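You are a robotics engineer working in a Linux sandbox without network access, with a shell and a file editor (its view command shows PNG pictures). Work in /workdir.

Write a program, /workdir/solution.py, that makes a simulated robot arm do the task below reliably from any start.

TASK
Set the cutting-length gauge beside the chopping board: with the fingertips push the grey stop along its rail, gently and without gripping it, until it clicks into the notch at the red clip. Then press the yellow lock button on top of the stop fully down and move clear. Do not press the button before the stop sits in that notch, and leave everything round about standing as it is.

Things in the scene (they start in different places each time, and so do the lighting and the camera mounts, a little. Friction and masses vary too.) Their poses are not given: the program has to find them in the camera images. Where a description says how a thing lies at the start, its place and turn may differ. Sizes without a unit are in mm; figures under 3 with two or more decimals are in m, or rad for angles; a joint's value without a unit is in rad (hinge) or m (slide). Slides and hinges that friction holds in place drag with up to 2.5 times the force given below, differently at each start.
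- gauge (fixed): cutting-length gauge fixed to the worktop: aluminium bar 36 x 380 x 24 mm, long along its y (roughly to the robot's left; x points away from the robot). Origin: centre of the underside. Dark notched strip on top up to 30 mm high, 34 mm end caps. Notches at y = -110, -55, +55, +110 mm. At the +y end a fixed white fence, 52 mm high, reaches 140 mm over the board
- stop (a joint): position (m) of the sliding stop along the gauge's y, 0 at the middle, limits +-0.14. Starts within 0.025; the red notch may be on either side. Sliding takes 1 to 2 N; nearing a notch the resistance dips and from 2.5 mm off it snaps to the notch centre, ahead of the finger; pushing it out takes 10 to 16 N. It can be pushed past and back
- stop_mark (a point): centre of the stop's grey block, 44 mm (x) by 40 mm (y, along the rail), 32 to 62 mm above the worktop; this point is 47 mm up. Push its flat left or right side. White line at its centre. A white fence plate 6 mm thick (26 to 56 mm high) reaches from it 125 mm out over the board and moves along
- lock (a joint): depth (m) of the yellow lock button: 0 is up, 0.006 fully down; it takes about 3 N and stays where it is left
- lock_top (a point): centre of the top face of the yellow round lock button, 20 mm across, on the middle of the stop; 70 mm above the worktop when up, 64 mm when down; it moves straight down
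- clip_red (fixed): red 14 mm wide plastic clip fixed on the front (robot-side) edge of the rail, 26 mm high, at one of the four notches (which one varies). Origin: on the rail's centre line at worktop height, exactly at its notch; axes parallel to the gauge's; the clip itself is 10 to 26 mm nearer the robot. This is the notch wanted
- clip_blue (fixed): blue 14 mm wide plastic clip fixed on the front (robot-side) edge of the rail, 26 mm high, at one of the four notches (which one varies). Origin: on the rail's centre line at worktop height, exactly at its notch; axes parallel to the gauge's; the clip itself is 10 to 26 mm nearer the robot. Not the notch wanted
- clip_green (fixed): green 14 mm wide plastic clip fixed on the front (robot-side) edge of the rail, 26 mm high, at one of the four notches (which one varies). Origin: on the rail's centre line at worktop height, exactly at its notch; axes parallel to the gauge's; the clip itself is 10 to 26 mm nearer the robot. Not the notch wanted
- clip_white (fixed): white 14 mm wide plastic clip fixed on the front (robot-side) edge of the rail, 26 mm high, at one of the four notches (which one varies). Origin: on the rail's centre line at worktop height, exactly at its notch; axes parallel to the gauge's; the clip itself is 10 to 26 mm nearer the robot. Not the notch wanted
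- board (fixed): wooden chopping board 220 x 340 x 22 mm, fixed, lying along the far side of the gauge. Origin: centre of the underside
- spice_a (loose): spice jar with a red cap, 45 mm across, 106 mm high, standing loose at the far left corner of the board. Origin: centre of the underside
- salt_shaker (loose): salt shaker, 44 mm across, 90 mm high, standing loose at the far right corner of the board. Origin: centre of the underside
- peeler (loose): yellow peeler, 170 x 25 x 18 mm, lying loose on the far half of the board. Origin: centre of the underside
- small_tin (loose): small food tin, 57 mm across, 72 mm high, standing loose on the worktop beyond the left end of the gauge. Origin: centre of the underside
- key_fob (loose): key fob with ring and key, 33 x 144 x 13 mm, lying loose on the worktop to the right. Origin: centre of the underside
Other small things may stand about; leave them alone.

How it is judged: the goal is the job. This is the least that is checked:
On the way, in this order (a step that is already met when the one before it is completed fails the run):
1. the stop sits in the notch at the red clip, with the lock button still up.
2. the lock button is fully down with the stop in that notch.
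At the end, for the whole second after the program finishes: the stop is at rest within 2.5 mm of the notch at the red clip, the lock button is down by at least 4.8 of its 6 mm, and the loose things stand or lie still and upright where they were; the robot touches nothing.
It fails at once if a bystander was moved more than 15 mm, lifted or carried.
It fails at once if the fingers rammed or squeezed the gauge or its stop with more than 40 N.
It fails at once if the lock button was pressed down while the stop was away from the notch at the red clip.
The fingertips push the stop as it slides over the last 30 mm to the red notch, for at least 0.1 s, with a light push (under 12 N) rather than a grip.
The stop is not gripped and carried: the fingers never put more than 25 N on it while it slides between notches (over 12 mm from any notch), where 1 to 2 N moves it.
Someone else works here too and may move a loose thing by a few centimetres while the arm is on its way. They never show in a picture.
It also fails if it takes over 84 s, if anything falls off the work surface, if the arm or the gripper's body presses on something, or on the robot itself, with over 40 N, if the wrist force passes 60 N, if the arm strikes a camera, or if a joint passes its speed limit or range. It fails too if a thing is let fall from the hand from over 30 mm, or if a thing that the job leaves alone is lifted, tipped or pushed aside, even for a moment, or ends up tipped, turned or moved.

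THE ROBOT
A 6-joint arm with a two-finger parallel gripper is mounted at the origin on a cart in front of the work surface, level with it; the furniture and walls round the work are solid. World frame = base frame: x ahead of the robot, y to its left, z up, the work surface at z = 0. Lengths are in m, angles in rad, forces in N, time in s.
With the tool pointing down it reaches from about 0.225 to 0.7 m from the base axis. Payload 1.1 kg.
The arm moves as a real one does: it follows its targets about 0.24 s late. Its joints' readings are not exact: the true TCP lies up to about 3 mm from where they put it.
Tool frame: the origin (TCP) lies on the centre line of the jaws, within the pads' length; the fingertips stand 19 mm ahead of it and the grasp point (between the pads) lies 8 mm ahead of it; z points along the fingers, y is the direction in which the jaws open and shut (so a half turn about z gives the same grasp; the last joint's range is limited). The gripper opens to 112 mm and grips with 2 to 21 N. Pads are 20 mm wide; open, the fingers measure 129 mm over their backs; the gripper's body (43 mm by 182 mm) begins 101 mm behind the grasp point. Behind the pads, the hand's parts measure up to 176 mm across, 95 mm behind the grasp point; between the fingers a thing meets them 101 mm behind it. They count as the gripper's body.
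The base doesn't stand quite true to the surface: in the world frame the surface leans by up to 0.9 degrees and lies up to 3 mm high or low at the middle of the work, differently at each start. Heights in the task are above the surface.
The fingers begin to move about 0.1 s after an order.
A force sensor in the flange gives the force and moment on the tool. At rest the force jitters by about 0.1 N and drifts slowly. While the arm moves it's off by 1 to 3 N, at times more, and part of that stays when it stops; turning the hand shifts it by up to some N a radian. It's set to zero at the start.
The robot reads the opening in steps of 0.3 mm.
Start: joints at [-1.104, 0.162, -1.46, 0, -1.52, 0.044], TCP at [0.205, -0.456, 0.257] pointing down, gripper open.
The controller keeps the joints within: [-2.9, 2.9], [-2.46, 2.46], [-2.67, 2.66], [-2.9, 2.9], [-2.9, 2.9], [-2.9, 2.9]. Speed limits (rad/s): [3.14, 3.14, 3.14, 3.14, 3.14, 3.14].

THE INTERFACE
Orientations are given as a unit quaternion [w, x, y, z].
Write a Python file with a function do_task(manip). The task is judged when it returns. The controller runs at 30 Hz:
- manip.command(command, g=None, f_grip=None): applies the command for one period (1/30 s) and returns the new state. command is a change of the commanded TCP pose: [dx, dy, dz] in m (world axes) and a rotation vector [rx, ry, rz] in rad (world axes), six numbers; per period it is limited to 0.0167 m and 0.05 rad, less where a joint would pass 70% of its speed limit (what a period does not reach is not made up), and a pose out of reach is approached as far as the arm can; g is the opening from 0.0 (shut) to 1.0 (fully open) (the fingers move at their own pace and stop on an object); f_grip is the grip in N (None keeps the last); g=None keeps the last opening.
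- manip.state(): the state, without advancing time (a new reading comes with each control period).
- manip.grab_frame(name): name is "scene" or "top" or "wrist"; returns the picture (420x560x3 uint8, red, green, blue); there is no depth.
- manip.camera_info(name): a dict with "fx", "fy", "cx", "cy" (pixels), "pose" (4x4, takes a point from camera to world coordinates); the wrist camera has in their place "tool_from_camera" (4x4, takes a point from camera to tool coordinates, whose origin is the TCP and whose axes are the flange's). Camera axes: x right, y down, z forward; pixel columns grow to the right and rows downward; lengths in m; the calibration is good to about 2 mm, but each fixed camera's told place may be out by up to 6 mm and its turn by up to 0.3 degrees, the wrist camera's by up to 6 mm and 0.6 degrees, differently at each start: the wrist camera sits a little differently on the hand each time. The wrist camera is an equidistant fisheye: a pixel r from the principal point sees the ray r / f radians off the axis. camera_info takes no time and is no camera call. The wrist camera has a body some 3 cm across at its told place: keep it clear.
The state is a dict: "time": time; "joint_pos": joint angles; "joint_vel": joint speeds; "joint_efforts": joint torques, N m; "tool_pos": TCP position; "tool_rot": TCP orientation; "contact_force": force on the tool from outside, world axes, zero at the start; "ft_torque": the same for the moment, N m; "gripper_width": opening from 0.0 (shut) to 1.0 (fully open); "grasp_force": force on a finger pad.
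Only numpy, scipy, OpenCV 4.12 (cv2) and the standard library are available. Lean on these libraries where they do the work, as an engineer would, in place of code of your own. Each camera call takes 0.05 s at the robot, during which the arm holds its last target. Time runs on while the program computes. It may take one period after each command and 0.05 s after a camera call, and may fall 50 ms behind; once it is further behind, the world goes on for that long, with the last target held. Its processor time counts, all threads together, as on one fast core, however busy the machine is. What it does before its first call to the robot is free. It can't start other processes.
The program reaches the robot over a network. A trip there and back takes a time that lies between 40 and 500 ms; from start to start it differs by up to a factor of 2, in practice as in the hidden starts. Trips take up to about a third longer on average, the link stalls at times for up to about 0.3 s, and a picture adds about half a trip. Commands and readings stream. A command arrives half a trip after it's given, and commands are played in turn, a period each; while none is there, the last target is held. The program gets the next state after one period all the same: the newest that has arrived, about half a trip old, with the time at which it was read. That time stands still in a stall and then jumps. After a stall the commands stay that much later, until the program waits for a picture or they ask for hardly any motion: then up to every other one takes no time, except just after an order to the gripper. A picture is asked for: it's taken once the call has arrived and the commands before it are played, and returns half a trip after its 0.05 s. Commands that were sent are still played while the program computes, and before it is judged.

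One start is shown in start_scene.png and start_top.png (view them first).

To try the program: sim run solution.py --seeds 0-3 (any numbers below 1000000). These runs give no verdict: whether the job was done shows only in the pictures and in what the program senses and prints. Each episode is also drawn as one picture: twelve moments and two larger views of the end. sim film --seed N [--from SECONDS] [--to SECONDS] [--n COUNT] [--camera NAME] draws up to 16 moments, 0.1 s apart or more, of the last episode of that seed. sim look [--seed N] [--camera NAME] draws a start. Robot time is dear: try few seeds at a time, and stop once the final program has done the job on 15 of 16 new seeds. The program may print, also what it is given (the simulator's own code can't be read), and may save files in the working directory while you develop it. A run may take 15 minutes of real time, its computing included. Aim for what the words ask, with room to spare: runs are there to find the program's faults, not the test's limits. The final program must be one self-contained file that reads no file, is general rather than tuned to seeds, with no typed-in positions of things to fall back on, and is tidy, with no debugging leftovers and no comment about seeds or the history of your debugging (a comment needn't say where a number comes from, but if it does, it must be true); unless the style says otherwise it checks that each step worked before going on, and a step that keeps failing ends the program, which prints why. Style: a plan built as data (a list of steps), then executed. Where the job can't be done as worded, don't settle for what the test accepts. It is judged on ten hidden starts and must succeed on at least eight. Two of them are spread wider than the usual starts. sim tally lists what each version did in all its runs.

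View /workdir/start_scene.png

View /workdir/start_top.png

```bash
cd /workdir; ls -la; sim --help; sim run --help; sim look --help; sim film --help; python3 -c "import numpy,scipy,cv2;print(numpy.__version__,scipy.__version__,cv2.__version__)"; nproc
```

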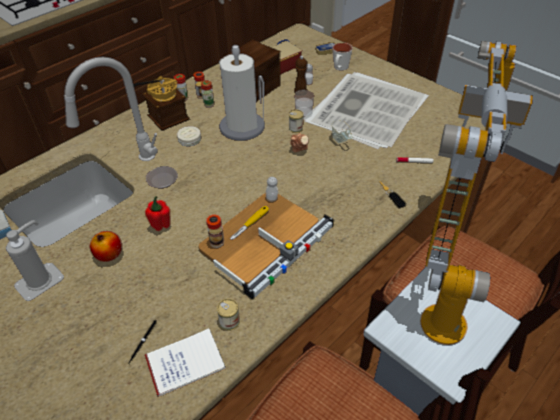

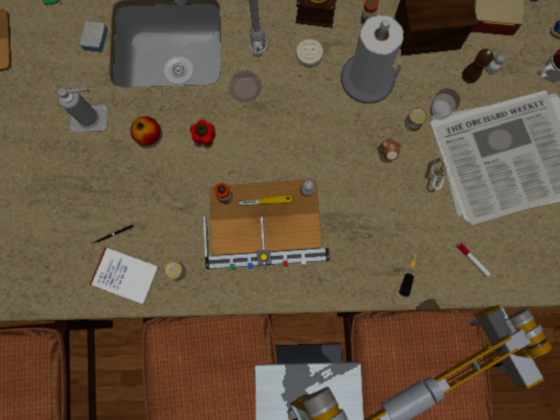

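```text
total 664
drwxr-xr-x  3 agent agent   4096 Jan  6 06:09 .
drwxr-xr-x 23 root  root    4096 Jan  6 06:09 ..
drwxr-xr-x  2 agent agent   4096 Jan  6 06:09 pics
-rw-r--r--  1 agent agent 356780 Jan  1  1970 start_scene.png
-rw-r--r--  1 agent agent 304177 Jan  1  1970 start_top.png
usage: sim [-h] {run,look,film,tally} ...

positional arguments:
  {run,look,film,tally}

options:
  -h, --help            show this help message and exit
usage: sim run [-h] [--seeds SEEDS] [--film] program

positional arguments:
  program

options:
  -h, --help     show this help message and exit
  --seeds SEEDS
  --film
usage: sim look [-h] [--seed SEED] [--camera CAMERA]

options:
  -h, --help       show this help message and exit
  --seed SEED
  --camera CAMERA
usage: sim film [-h] [--seed SEED] [--from START] [--to STOP] [--n N]
                [--camera CAMERA]

options:
  -h, --help       show this help message and exit
  --seed SEED
  --from START
  --to STOP
  --n N
  --camera CAMERA
2.3.5 1.16.1 4.12.0
4
```

```bash
cd /workdir; for s in 1 2 3 4 5 6; do sim look --seed $s --camera top; done; sim look --seed 1 --camera wrist; ls pics; sim tally
```

```text
picture: /workdir/pics/look_1.png
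picture: /workdir/pics/look_2.png
picture: /workdir/pics/look_3.png
picture: /workdir/pics/look_4.png
picture: /workdir/pics/look_5.png
picture: /workdir/pics/look_6.png
picture: /workdir/pics/look_7.png
look_1.png
look_2.png
look_3.png
look_4.png
look_5.png
look_6.png
look_7.png
no runs yet
```

```bash
cd /workdir; python3 -c "
import cv2,numpy as np
im=[cv2.imread(f'pics/look_{i}.png') for i in range(1,8)]
print([i.shape for i in im])
cv2.imwrite('m.png',np.vstack([np.hstack(im[:3]),np.hstack(im[3:6])]))"
```

View /workdir/m.png

View /workdir/pics/look_7.png

```text
[(420, 560, 3), (420, 560, 3), (420, 560, 3), (420, 560, 3), (420, 560, 3), (420, 560, 3), (420, 560, 3)]
```

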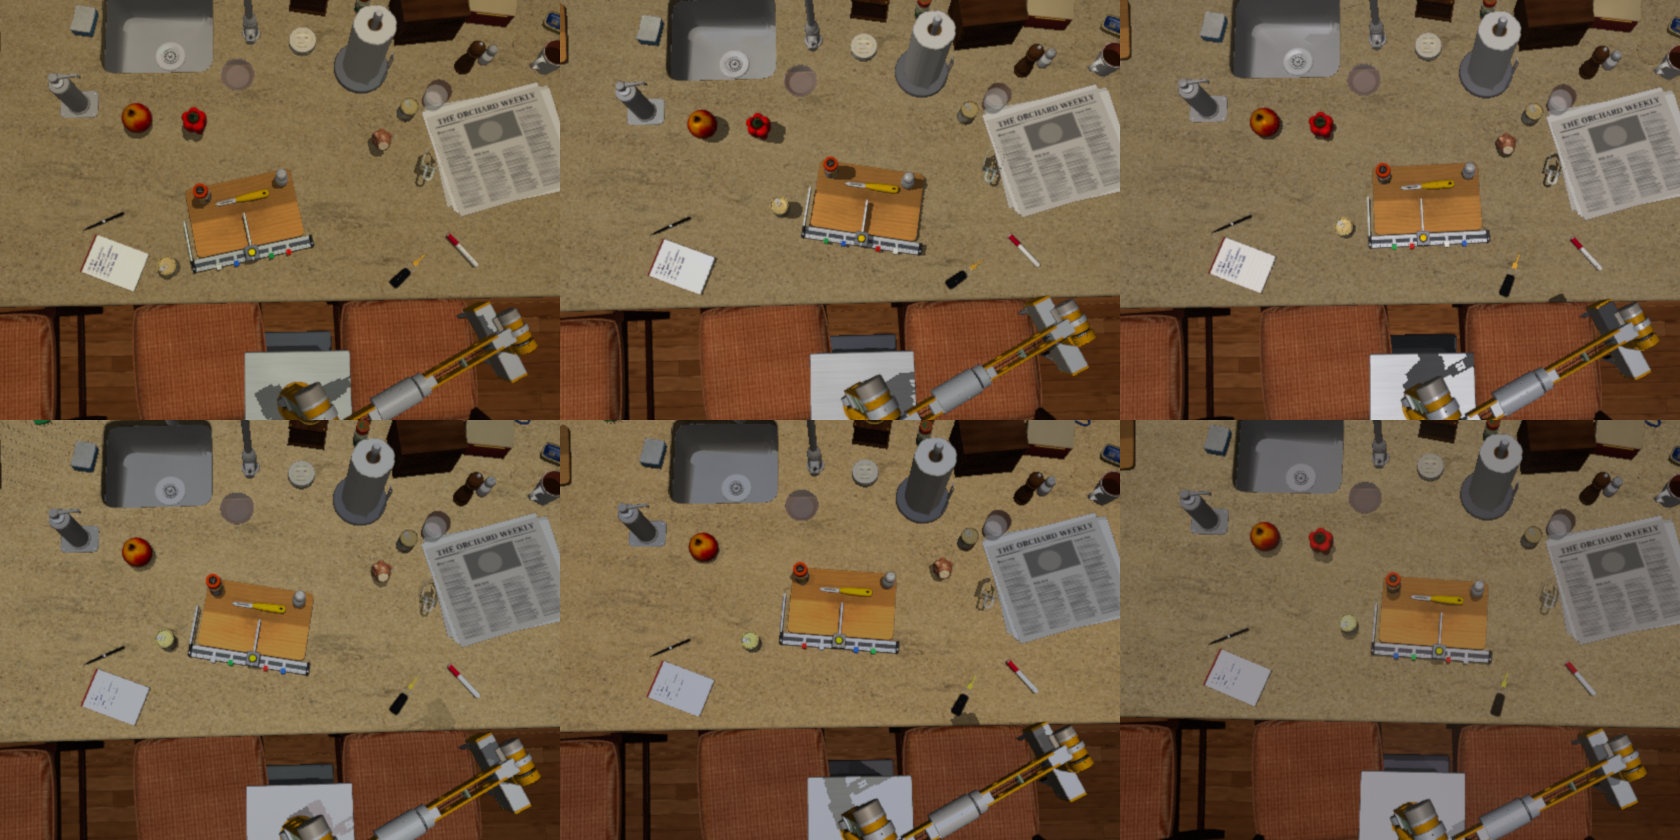

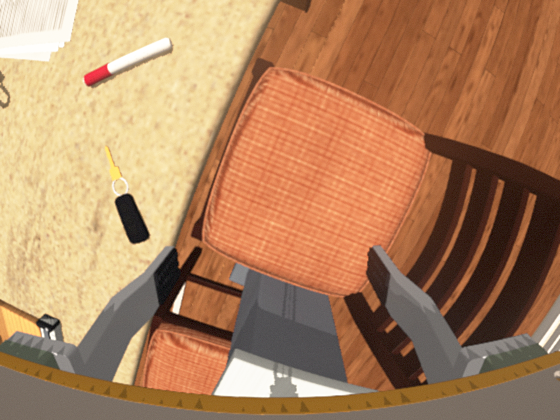

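```bash
cd /workdir; mkdir -p d; cat > ex0.py <<'E'
import numpy as np, cv2, pickle
def do_task(m):
    np.set_printoptions(precision=4,suppress=True)
    print(m.state())
    for c in ("top","scene","wrist"): print(c,m.camera_info(c))
    out={c:(m.grab_frame(c),m.camera_info(c)) for c in ("top","scene","wrist")}
    print(m.state()['time'])
    for i in range(50):
        s=m.command([0]*6,g=0.0); print(round(s['time'],3),round(s['gripper_width'],3),s['grasp_force'],s['contact_force'])
    out['closed']=m.grab_frame('wrist')
    pickle.dump(out,open('d/ex0.pkl','wb'))
    cv2.imwrite('d/closed.png',out['closed'][...,::-1])
E
sim run ex0.py --seeds 1
```

```text
seed 1: ran (4.1 s)
  peaks (forces smoothed over 0.04 s; joint_speed as a share of its limit): {'wrist_N': 0.17, 'joint_speed': 0.0}
  printed:
    {'time': 0.0, 'joint_pos': array([-1.1067,  0.1615, -1.4665,  0.0029, -1.5178,  0.0439]), 'joint_vel': array([-0.0021,  0.    , -0.0012, -0.0022,  0.0014,  0.0014]), 'joint_efforts': array([  0.1397, -11.8527,   7.7176,  -0.4438,  -0.1148,   0.0089]), 'tool_pos': array([ 0.2041, -0.4549,  0.2545]), 'tool_rot': array([-0.0023,  0.839 , -0.5441, -0.0011]), 'contact_force': array([0., 0., 0.]), 'ft_torque': array([0.013 , 0.0087, 0.0049]), 'grasp_force': 0.0, 'gripper_width': 0.9992652329749103}
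    top {'fx': 540.9591604073315, 'fy': 540.9591604073315, 'cx': 283.2103498707661, 'cy': 215.17141617836964, 'pose': array([[-0.019 , -0.9885,  0.1498,  0.3091],
           [-0.9998,  0.0184, -0.0054,  0.0505],
           [ 0.0026, -0.1499, -0.9887,  1.6908],
           [ 0.    ,  0.    ,  0.    ,  1.    ]])}
    scene {'fx': 528.777590464655, 'fy': 528.777590464655, 'cx': 287.3154355181619, 'cy': 210.53547771367695, 'pose': array([[-0.7011, -0.5267,  0.4807, -0.1895],
           [-0.7131,  0.5132, -0.4776,  0.8442],
           [ 0.0049, -0.6776, -0.7354,  1.2703],
           [ 0.    ,  0.    ,  0.    ,  1.    ]])}
    wrist {'fx': 325.19226210127806, 'fy': 325.19226210127806, 'cx': 280.38099395976536, 'cy': 207.09580262519142, 'tool_from_camera': array([[-0.0011, -0.9627, -0.2706,  0.0784],
           [ 1.    , -0.001 , -0.0005,  0.0012],
           [ 0.0002, -0.2706,  0.9627, -0.1553],
           [ 0.    ,  0.    ,  0.    ,  1.    ]])}
    0.775
    0.8 0.999 0.0 [ 0.0658  0.2121 -0.0027]
    0.842 0.999 0.0 [0.176  0.2013 0.1098]
    0.875 0.999 0.0 [-0.125   0.1484 -0.025 ]
    0.908 0.999 0.0 [ 0.0986  0.3324 -0.1731]
    0.942 0.999 0.0 [0.0305 0.4062 0.001 ]
    0.975 0.999 0.0 [ 0.002   0.1791 -0.1633]
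    1.008 0.999 0.0 [-0.0199  0.2262  0.0057]
    1.042 0.999 0.0 [-0.071   0.1005 -0.0134]
    1.067 0.987 0.0 [0.0454 0.2517 0.0101]
    1.108 0.95 0.0 [-0.145   0.3971  0.09  ]
    1.142 0.916 0.0 [-0.1392  0.1887 -0.1418]
    1.175 0.879 0.0 [-0.0483  0.4617  0.0103]
    1.208 0.84 0.0 [ 0.1098  0.2517 -0.1488]
    1.242 0.8 0.0 [0.0888 0.2449 0.0863]
    1.275 0.761 0.0 [0.0311 0.2563 0.1224]
    1.308 0.722 0.0 [0.1432 0.2883 0.1963]
    1.342 0.683 0.0 [0.067  0.2266 0.1974]
    1.367 0.653 0.0 [-0.0945  0.1918  0.1744]
    1.408 0.602 0.0 [0.0513 0.2915 0.0528]
    1.442 0.562 0.0 [0.0301 0.2636 0.1423]
    1.475 0.523 0.0 [0.1893 0.3181 0.1637]
    1.508 0.481 0.0 [0.0352 0.2857 0.2558]
    1.542 0.442 0.0 [0.1474 0.3219 0.1175]
    1.575 0.403 0.0 [ 0.1509  0.275  -0.0084]
    1.608 0.361 0.0 [ 0.0007  0.1873 -0.0218]
    1.642 0.322 0.0 [0.1402 0.3763 0.0677]
    1.675 0.282 0.0 [-0.0755  0.2622 -0.0492]
    1.708 0.241 0.0 [ 0.0815  0.2465 -0.0015]
    1.742 0.201 0.0 [-0.0044  0.1416  0.1041]
    1.775 0.162 0.0 [0.0722 0.3324 0.1131]
    1.808 0.123 0.0 [0.0784 0.3318 0.08  ]
    1.842 0.081 0.0 [0.0722 0.2792 0.107 ]
    1.875 0.044 0.0 [ 0.242   0.2111 -0.0404]
    1.908 0.022 0.0 [0.1651 0.2207 0.1824]
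    1.942 0.01 0.0 [0.1839 0.2103 0.1266]
    1.975 0.005 0.0 [0.0624 0.1002 0.0554]
    2.008 0.005 0.0 [ 0.2211  0.1259 -0.1524]
    2.042 0.005 0.0 [0.038  0.3575 0.1252]
    2.075 0.005 0.0 [0.0776 0.2071 0.047 ]
    2.108 0.005 0.0 [ 0.0113  0.4594 -0.0422]
    2.142 0.005 0.0 [0.0452 0.4716 0.1753]
    2.175 0.005 0.0 [0.0621 0.3761 0.2648]
    2.208 0.005 0.0 [0.1036 0.1807 0.1137]
    2.242 0.005 0.0 [0.1162 0.1596 0.1943]
    2.275 0.005 0.0 [0.1109 0.2346 0.1366]
    2.308 0.005 0.0 [0.0983 0.3469 0.1567]
    2.342 0.005 0.0 [-0.1491  0.2582  0.0572]
    2.375 0.005 0.0 [0.0884 0.2968 0.0304]
    2.408 0.005 0.0 [0.0476 0.2105 0.0782]
    2.442 0.005 0.0 [-0.0742  0.454   0.0823]
seed 1 drawn, picture: /workdir/pics/film_1_1.png
1 run
```

View /workdir/d/closed.png

View /workdir/pics/film_1_1.png

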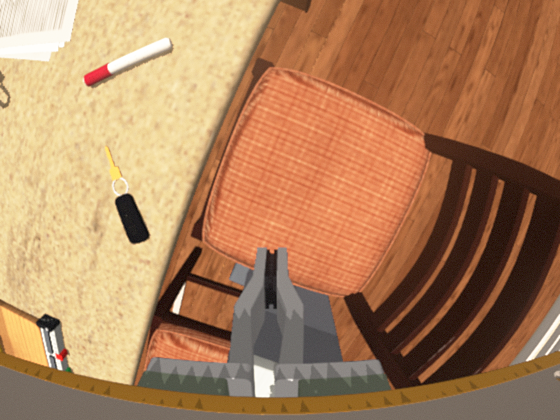

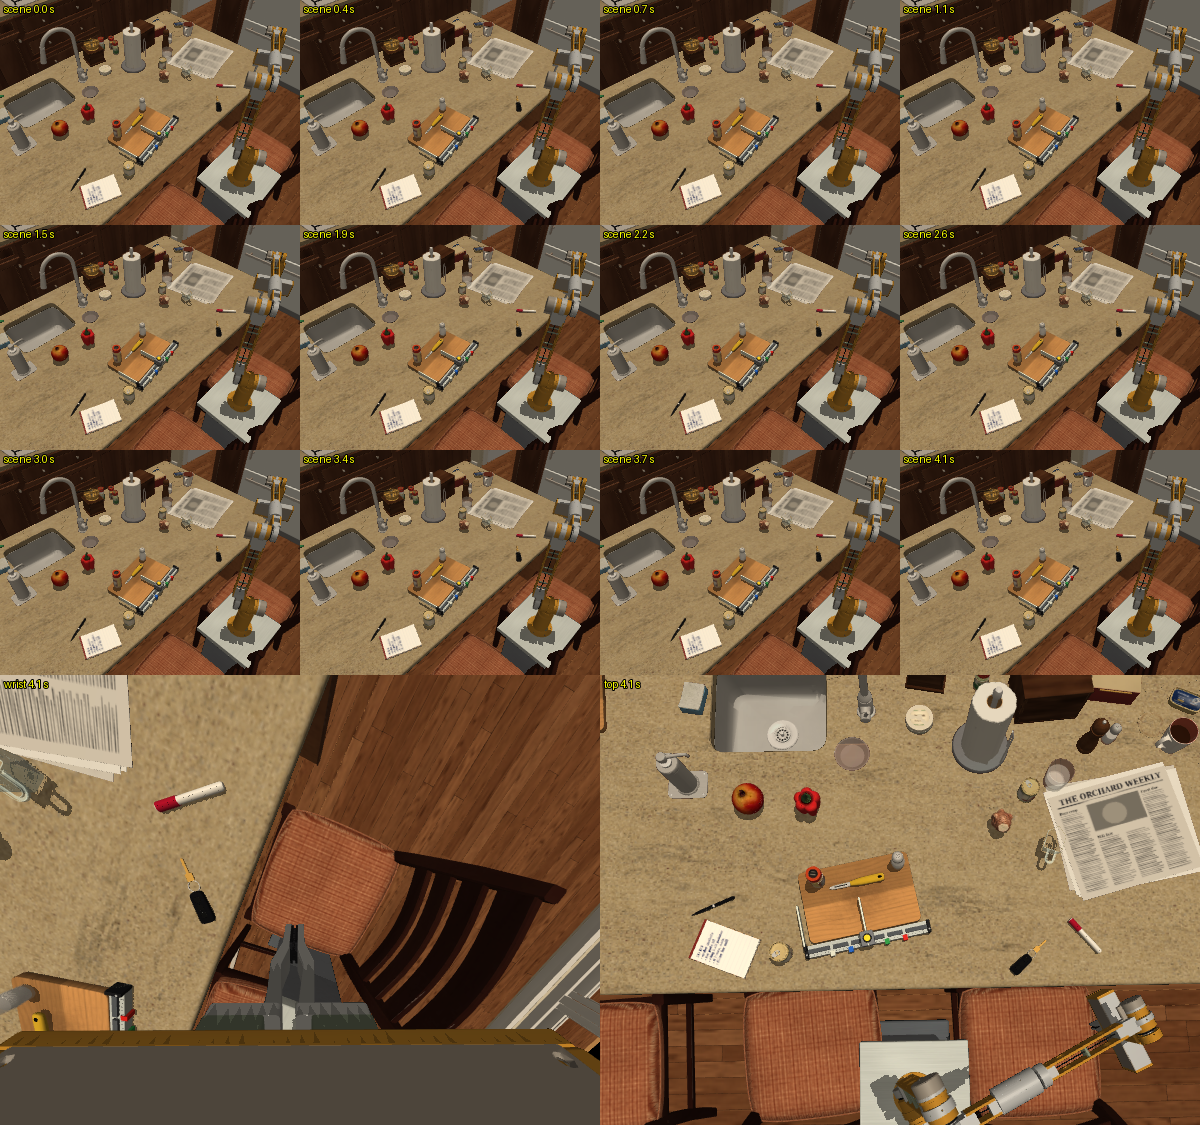

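```bash
cd /workdir; python3 -c "
import cv2,numpy as np
im=[cv2.resize(cv2.imread(f'pics/look_{i}.png')[140:290,150:390],None,fx=3,fy=3,interpolation=cv2.INTER_CUBIC) for i in range(1,7)]
cv2.imwrite('m.png',np.vstack([np.hstack(im[:2]),np.hstack(im[2:4]),np.hstack(im[4:6])]))
import pickle
d=pickle.load(open('d/ex0.pkl','rb'))
h=cv2.cvtColor(d['top'][0],cv2.COLOR_RGB2HSV)
np.set_printoptions(linewidth=250)
for k in range(3): print(h[246:270:1,228:296:2,k])
"
```

View /workdir/m.png

```text
[[ 16  16  16  16  16  16  16  16  15  14  15  30  30  30  20  25  30  33  33  30  35  33  33  33  42  70 100 105 105  37  33  60  40  39]
 [ 16  16  16  16  16  16  16  16  14  15  30  30  24  30   0  33  30  30  35  33  33  35  42  75  90 108  98 100 100  30  28  25  36  33]
 [ 16  16  16  16  16  16  16  16  14  60  15  24  25  26   0  30  35  35  33  40  34  33  70  90  98  90  90  40  35  14   9   9  33  35]
 [ 16  16  16  16  16  15  15  18  19  30  23  26  27  25  90  35  40  45  75 100  39  35  70  98  75  36  34  34  33   7   2   3  30  36]
 [ 16  16  16  15  16  21  28  28  30  15  24  26  27  27   0  30  90  98 105 108  40  33  45  38  34  33  35  35  30   3   2   2  25  30]
 [ 16  15  18  21  26  30  35  33  36  30  25  26  27  28  30  75 108 105  98  90  40  35  46  36  33  33  35  33  33   3   2   2  15  20]
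 [ 17  24  28  36  33  33  37  35  38   0  25  27  27  28  24  90  98 100  53  34  45  51  54  37  33  33  33  33  28   3   2   3  16  20]
 [ 33  33  35  35  35  35  37  34  60  60  24  26  27  27  20   0  42  41  36  33  50  63  65  39  33  33  28  24  19   6   3   4  17  19]
 [ 33  35  33  33  33  40  45  90 110   0  24  26  27  26  30  60  36  33  35  33  51  67  67  41  25  22  20  20  19  11   3   8  19  19]
 [ 35  35  36  33  37  98  90 102  98  90  40  25  25  23  30  30  35  33  33  33  52  68  68  47  19  19  20  19  19  17  12  18  20  19]
 [ 38  45  60  35  33  98 100  90  75  90  30  20  28  45  30   0  33  35  30  30  45  68  68  43  20  19  20  19  19  19  19  20  20  19]
 [ 90  90 100  33  36 105  80  40  40  30  30   0  27  20  30   0  34  28  18  19  22  66  65  31  19  19  19  19  19  19  19  20  19  20]
 [ 98 100  90  33  34  40  34  33  33  30  30   0  30  30  30  18  19  19  17  18  20  57  42  22  19  19  19  20  19  20  19  20  20  20]
 [ 90  75  75  40  97  66  33  35  33  30  30  30  26  20  18  20  20  19  18  18  19  24  20  20  19  19  20  19  19  19  19  20  20  19]
 [ 40  34  35 109 109 106  33  33  30  30  20  17  21  20  19  19  20  20  19  19  18  19  19  19  19  19  19  19  20  19  19  19  19  19]
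 [ 33  30  33 110 108 110  30  33  27  22  19  20  19  19  19  19  20  19  19  19  19  19  19  20  19  19  19  19  20  19  19  19  19  20]
 [ 33  33  38 109 107 110  24  19  20  19  19  20  19  19  20  20  19  20  20  19  19  19  19  19  19  19  19  20  19  19  20  19  19  19]
 [ 33  30  33 109 107 109  18  19  19  19  19  20  20  20  19  20  19  20  20  19  19  19  19  19  19  19  19  20  19  19  19  19  19  18]
 [ 30  25  21 111 107 109  19  19  19  20  19  19  19  19  20  20  19  19  20  20  19  19  19  19  19  19  19  20  19  19  20  19  19  18]
 [ 20  19  19 115 108 114  19  19  19  19  19  20  20  19  19  19  19  19  20  19  19  20  19  19  19  19  19  20  19  19  20  19  19  20]
 [ 20  19  19 176 118  17  19  19  19  19  19  20  19  20  20  19  19  19  20  19  19  19  19  20  19  19  19  20  19  20  20  19  20  19]
 [ 20  20  19  19  19  20  20  19  19  19  20  20  19  20  19  19  19  20  20  19  19  19  19  19  19  19  19  19  19  19  19  19  20  20]
 [ 19  20  19  20  19  19  20  19  19  19  19  19  19  19  19  19  19  19  19  19  19  19  19  19  19  19  19  19  19  20  20  20  19  20]
 [ 19  19  19  20  20  19  20  19  20  20  19  19  19  19  19  19  19  19  19  19  19  19  19  19  19  19  19  19  19  20  19  20  19  19]]
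[[182 184 182 182 182 182 182 183 163  93  27   5   5   3   8  28  21  18  19  17  19  19  15  17  12   9  10  14  14  17  17   6   8  16]
 [183 183 182 182 183 183 182 181 121  10   3   6  14   5   3  17  18  19  19  17  16  17  12   6   7  18  14  10  10  15  20  23  19  18]
 [183 183 182 182 183 184 181 172  75   3   5  89 166  22   3  16  19  19  18  13  15  19   9  14  15  10   7   8  13  33  53  55  18  18]
 [182 183 183 182 178 161 117  69  28   3  28 255 255 157   3  14  17   9   6  10  15  20   9  14   7  12  15  15  18  78 169 125  18  17]
 [182 183 176 149  99  46  26  25  13   5 149 255 255 255   0   3   6  13  14  17  14  19  11  11  15  19  19  19  18 142 243 165  24  23]
 [173 136  78  29  31  23  19  18  17   3 220 255 255 255   7   6  18  14  13   7  14  20  27  19  17  18  19  19  19 132 255 219  74  86]
 [ 55  32  28  16  18  18  21  20  14   0 208 255 255 255  18   3  14  10  11  16  27  38  47  21  19  19  18  20  24 141 255 243 131 118]
 [ 21  18  19  19  19  19  16  16   4   3 171 255 255 255  10   0  13  17  18  18  35 112 143  22  19  19  26  46  86 170 254 231 126 116]
 [ 18  19  18  18  17  13  10   7  17   0  71 255 255 209   3   3  18  17  17  18  36 197 196  27  30  52  88 104 113 154 224 177 118 115]
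 [ 18  19  18  18  17  13  10  18  21   3   9 183 211  45   3   3  18  19  18  18  39 215 215  74  96 110 108 105 112 120 143 121 117 117]
 [ 16  10   6  19  17  15  21  10   8   3   3  11  33   6   2   0  18  19  18  22  62 215 217 113 112 112 104 105 107 103 113 113 118 113]
 [  6  10  10  17  18   7   9  14  15   7   3   0  22   7   3   0  19  30  59  87 104 201 192  95 111 113 105 105 108 105 109 110 117 109]
 [ 14  11  14  17  14  14  15  17  19  10   3   3  18  12   6  19  53  89 114 113 112 143 121 100 108 114 111 108 111 107 110 108 116 109]
 [  7   7   7  11  16   9  18  18  19  10   3   3  20  27  58  87 101 107 117 114 109 111 110 107 109 116 114 114 112 109 113 111 114 113]
 [ 15  16  14  33  89  46  18  19  17  18  11  32  53  72 116 111  98 107 111 117 112 118 112 110 111 118 121 110 107 107 113 110 112 115]
 [ 18  18  15 136 193  97  18  21  28  64  76  94 107 110 126 113 103 106 113 117 112 113 107 113 110 118 123 111 102 106 109 109 112 119]
 [ 17  18  18 153 223 150  31  58  80 105 108 108 115 111 117 113 107 109 111 112 109 109 110 115 107 114 118 108 103 106 107 107 112 117]
 [ 18  18  17 147 224 192  84 107 114 113 111 117 113 110 110 111 111 112 111 110 110 112 114 115 114 112 110 109 108 110 110 110 112 118]
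 [ 19  28  58 134 220 189 100 107 114 118 113 109 106 106 105 105 110 108 110 112 115 114 112 115 116 109 111 111 109 109 111 109 111 120]
 [ 65  96 113  83 207 107 105 108 115 121 114 106 102 105 105 105 106 108 112 113 112 111 111 109 116 110 114 114 111 110 112 113 111 120]
 [112 117 113  25  63  82 117 110 120 122 114 106 106 107 105 103 107 112 113 112 111 111 109 104 112 114 113 113 114 107 114 113 105 108]
 [113 118 114 108 109 112 120 110 120 121 113 112 112 110 102 102 108 111 112 111 113 114 109 106 110 109 107 108 112 107 112 109 106 105]
 [113 115 108 115 110 111 114 113 116 114 110 114 115 112  98 100 104 105 113 113 118 116 112 110 103 108 101 100 113 115 114 106 107 105]
 [118 114 109 111 111 112 111 114 114 109 110 112 114 110 102 100 103 105 112 111 118 119 112 112 105 108 104 104 117 118 111 110 112 110]]
[[171 169 168 167 167 165 164 166 153 112  96 101 100 101  98 100 135 160 161 164 165 164 149 136 104  83  76  74  75 136 151  81  90 115]
 [167 166 167 165 166 166 167 162 122 101  99  89  89  97 101 132 160 163 163 154 156 161 108  82  74  72  72  74  76 136 164 122 133 157]
 [167 167 168 168 167 157 145 132  88 100  95  80  95  82 101 124 159 150 143 121 135 164  85  71  70  74  76  93 114 148 163 167 157 159]
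 [170 169 167 154 143 119  87  92  73  99  82 137 159  96  99 110 134 109  92  80 122 164  84  72  76 105 117 135 157 163 171 181 152 146]
 [165 148 139 106  88 110 116 121  79  99  96 194 198 145  89  82  80  77  75  74 112 164  90  91 118 148 160 164 159 160 191 181 138 101]
 [133  94  95 114 123 152 159 138  77  98 123 203 203 170  72  84  72  72  76  75 111 165 121 134 162 159 161 158 157 151 191 175  83  80]
 [ 98 112 129 159 158 157 159 142  72  94 119 201 203 172  70  86  74  76  97 114 133 159 147 157 165 148 153 129 128 127 190 177 101 106]
 [135 156 157 160 158 149 141 127  60  91  97 196 200 157  78  89 102 117 139 158 154 141 130 149 148 124 117  78  98 108 175 168 130 127]
 [156 158 157 158 147 117  98  77  45  84  75 165 175 111  92  97 144 161 162 159 143 131 130 134 101  74  96  98 124  93 131 121 132 124]
 [155 145 138 159 132  77  73  70  49  77  82  82 109  68 101 100 157 162 156 155 117 128 129  86  98  95 125 131 130  81  89 112 131 116]
 [131 107  87 157 137  70  72  74  66  73  96  72  92  85 103 102 145 145 125 125  82 126 128  95 132 127 137 138 129 104 111 131 130 113]
 [ 80  75  74 147 139  73  82 111 102  75 101 100 130 108  98  92 108 102  78  97  88 113 110 107 136 129 138 139 125 134 131 135 133 122]
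 [ 71  71  74 133 142 109 121 151 136  79 101 101 127 105  79  67  68  95  96 124 112  80  76 120 134 127 136 134 124 134 127 135 130 129]
 [ 72  74  76 136 146 146 157 152 136  80  94  85 101  85  53  70  91 124 118 130 115  69 102 126 136 130 134 132 130 131 124 133 125 133]
 [101 114 113 147 158 145 153 151 123  72  72  56  67  64  64 101 122 131 126 129 118 102 127 130 135 130 131 134 133 133 129 130 127 135]
 [140 156 155 152 164 147 126 131  90  60  57  60  67  65  79 126 129 135 133 129 127 129 133 133 137 130 129 136 137 137 133 133 130 133]
 [154 158 159 147 165 146  82  75  67  68  66  66  69  78 109 136 133 133 136 130 133 136 132 133 138 128 132 137 139 137 133 136 130 126]
 [158 142 135 132 165 145  91  93  83  70  71  70  90 107 132 138 133 132 131 127 132 134 128 131 132 127 132 136 135 132 132 135 128 117]
 [135 101  84 112 162 135 120 122 110  93  95  98 120 128 136 138 135 134 132 125 129 132 127 129 128 126 131 133 133 131 133 133 126 121]
 [ 86  96 104  95 137  98 126 127 122 122 125 128 123 131 138 138 137 135 137 129 127 133 131 131 130 128 134 134 133 135 134 129 122 117]
 [112 126 124  72  69  96 129 132 132 123 130 132 123 131 134 136 134 134 135 134 131 131 133 135 134 130 135 135 130 138 134 129 126 120]
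 [136 130 130  99  98 123 130 134 134 126 131 130 128 132 130 132 135 135 134 131 129 130 129 135 137 129 131 130 125 133 134 133 137 131]
 [133 131 134 129 132 129 132 133 136 134 134 128 131 130 127 130 137 138 131 124 125 130 128 130 138 128 131 127 122 129 132 132 136 133]
 [125 130 133 133 135 130 133 130 134 136 137 127 128 125 127 135 139 138 127 122 123 133 130 128 136 130 130 127 124 130 131 128 130 132]]
```

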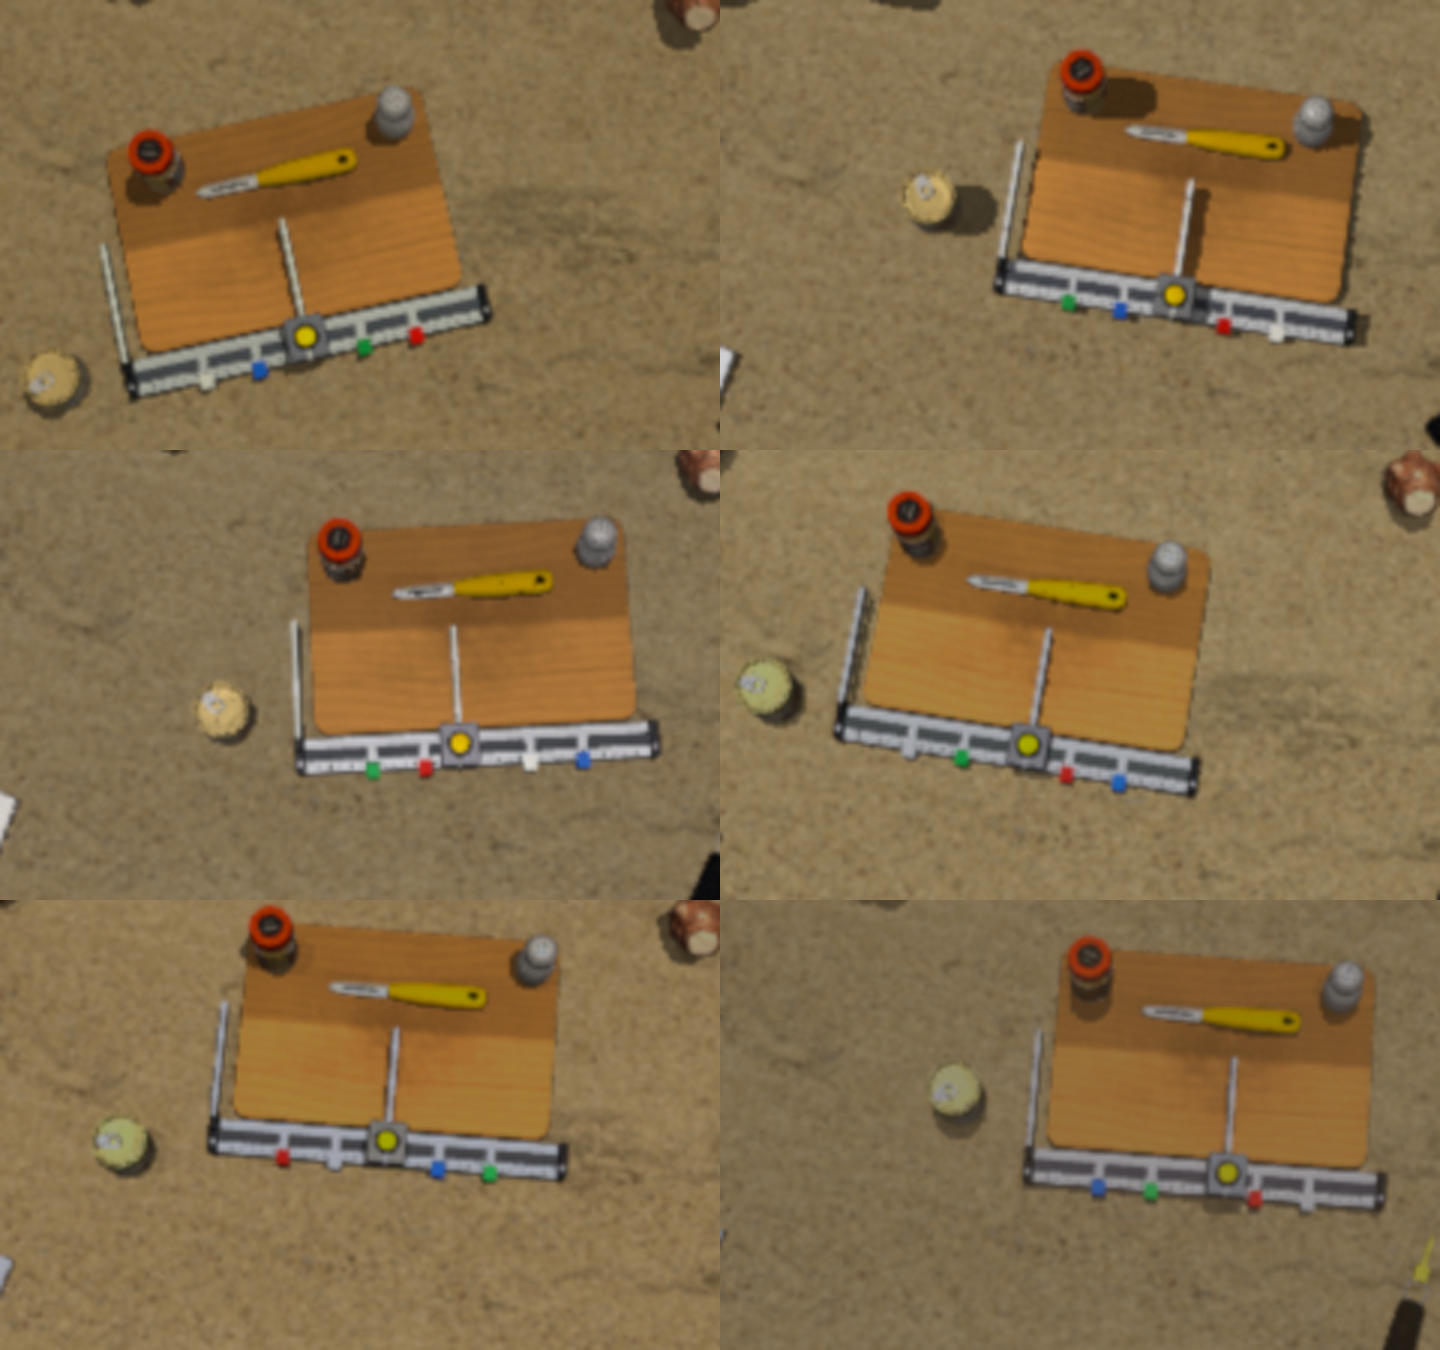

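```bash
cd /workdir; cat > lib0.py <<'E'
import itertools, numpy as np, cv2
from scipy.spatial.transform import Rotation as Rot
NOTCH=(-.11,-.055,.055,.11)
HUE={'red':(0,7,150),'green':(68,18,110),'blue':(110,10,130),'yellow':(28,8,190)}
def blobs(img,c,amin):
    h,s,v=cv2.split(cv2.cvtColor(img,cv2.COLOR_RGB2HSV))
    h0,dh,s0=HUE[c]
    m=(np.abs((h.astype(int)-h0+90)%180-90)<=dh)&(s>s0)&(v>60)
    n,l,st,ce=cv2.connectedComponentsWithStats(m.astype(np.uint8))
    return [(ce[i],st[i,4]) for i in range(1,n) if st[i,4]>=amin]
def coarse(img,ci):
    T=np.array(ci['pose'])
    def bp(uv,z):
        d=T[:3,:3]@[(uv[0]-ci['cx'])/ci['fx'],(uv[1]-ci['cy'])/ci['fy'],1]
        return (T[:3,3]+d*(z-T[2,3])/d[2])[:2]
    P={c:[bp(u,.07 if c=='yellow' else .026) for u,a in blobs(img,c,5) if a<90] for c in HUE}
    best=None
    for b in P['yellow']:
        for pts in itertools.product(*[[p for p in P[c] if np.linalg.norm(p-b)<.18] for c in('red','green','blue')]):
            pts=np.array(pts)
            for ns in itertools.permutations(NOTCH,3):
                ns=np.array(ns); ey=(ns-ns.mean())@(pts-pts.mean(0)); ey/=np.linalg.norm(ey); ex=np.array([ey[1],-ey[0]])
                if ex[0]<0: continue
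                o=pts.mean(0)-ns.mean()*ey+.018*ex
                e=np.sum((o-.018*ex+ns[:,None]*ey-pts)**2)+((b-o)@ex)**2
                if best is None or e<best[0]: best=(e,o,np.arctan2(ex[1],ex[0]),ns,(b-o)@ey)
    return best
class Arm:
    def __init__(s,m):
        s.m=m; st=m.state(); s.p=st['tool_pos'].copy(); s.R=Rot.from_quat(st['tool_rot'],scalar_first=True); s.log=[]; s.pics=[]
    def step(s,p,R,g=None):
        st=s.m.command(np.r_[p-s.p,(R*s.R.inv()).as_rotvec()],g=g); s.p=p.copy(); s.R=R; s.log.append((s.p.copy(),st)); return st
    def move(s,p,R=None,v=.25,g=None,smooth=True):
        R=s.R if R is None else R; p=np.array(p,float); p0,R0=s.p.copy(),s.R; rv=(R*R0.inv()).as_rotvec()
        n=max(2,int(30*(1.5 if smooth else 1)*max(np.linalg.norm(p-p0)/v,np.linalg.norm(rv)/1.0))+1)
        for i in range(1,n+1):
            t=i/n; t=t*t*(3-2*t) if smooth else t
            s.step(p0+t*(p-p0),Rot.from_rotvec(t*rv)*R0,g)
    def wait(s,T):
        for i in range(int(T*30)): st=s.step(s.p,s.R)
        return st
    def pic(s,tag):
        im=s.m.grab_frame('wrist'); st=s.wait(.2); s.pics.append((tag,im,st,s.p.copy(),s.R.as_matrix()))
        print(tag,round(st['time'],2),'err',(st['tool_pos']-s.p)*1e3,np.degrees((Rot.from_quat(st['tool_rot'],scalar_first=True)*s.R.inv()).as_rotvec()),st['contact_force'])
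def down(yaw): return Rot.from_euler('z',yaw)*Rot.from_euler('x',np.pi)
E
cat > ex1_body.py <<'E'
import pickle
def do_task(m):
    np.set_printoptions(precision=3,suppress=True)
    a=Arm(m); top=m.grab_frame('top'); e,o,yaw,ns,sy=coarse(top,m.camera_info('top')); print(e**.5,o,yaw,ns,sy)
    G=lambda x,y,z: np.r_[o,0]+Rot.from_euler('z',yaw).apply([x,y,z])
    a.pic('open')
    a.move(G(-.09,0,.2),down(yaw),g=0); a.wait(.8); a.pic('v0')
    a.move(G(-.09,0,.12)); a.wait(.8); a.pic('v1')
    a.move(G(-.05,.08,.12)); a.wait(.8); a.pic('v2')
    a.move(G(-.05,-.08,.12)); a.wait(.8); a.pic('v3')
    a.move(G(0,-.08,.13),down(yaw+1.2)); a.wait(.8); a.pic('v4')
    a.move(G(0,.08,.13),down(yaw-1.2)); a.wait(.8); a.pic('v5')
    d=np.sign(ns[0]-sy)
    a.move(G(0,sy-d*.05,.12),down(yaw)); a.wait(.8); a.pic('v6')
    a.move(G(0,sy-d*.05,.064),v=.08); a.wait(.8); a.pic('v7')
    a.move(G(0,ns[0]-d*.045,.064),v=.015,smooth=False); a.wait(.8); a.pic('v8')
    for k in range(8):
        a.move(G(0,ns[0]-d*(.042-.003*k),.064),v=.015,smooth=False); a.wait(.6); a.pic('p%d'%k)
    a.move(G(0,ns[0]-d*.045,.064),v=.05); a.move(G(0,ns[0]-d*.045,.12))
    a.move(G(-.1,ns[0],.12)); a.wait(.8); a.pic('v9')
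    pickle.dump(dict(top=top,ci={c:m.camera_info(c) for c in('top','wrist')},pics=a.pics,log=a.log,co=(o,yaw,ns,sy)),open('d/ex1.pkl','wb'))
E
cat lib0.py ex1_body.py > ex1.py; python3 -c "
from lib0 import *
import pickle
d=pickle.load(open('d/ex0.pkl','rb')); print(coarse(*d['top']))"
```

```text
(np.float64(2.0637430785154623e-06), array([0.44396746, 0.1387658 ]), np.float64(0.19189550830529492), array([-0.11 , -0.055,  0.055]), np.float64(0.0003457364568238352))
```

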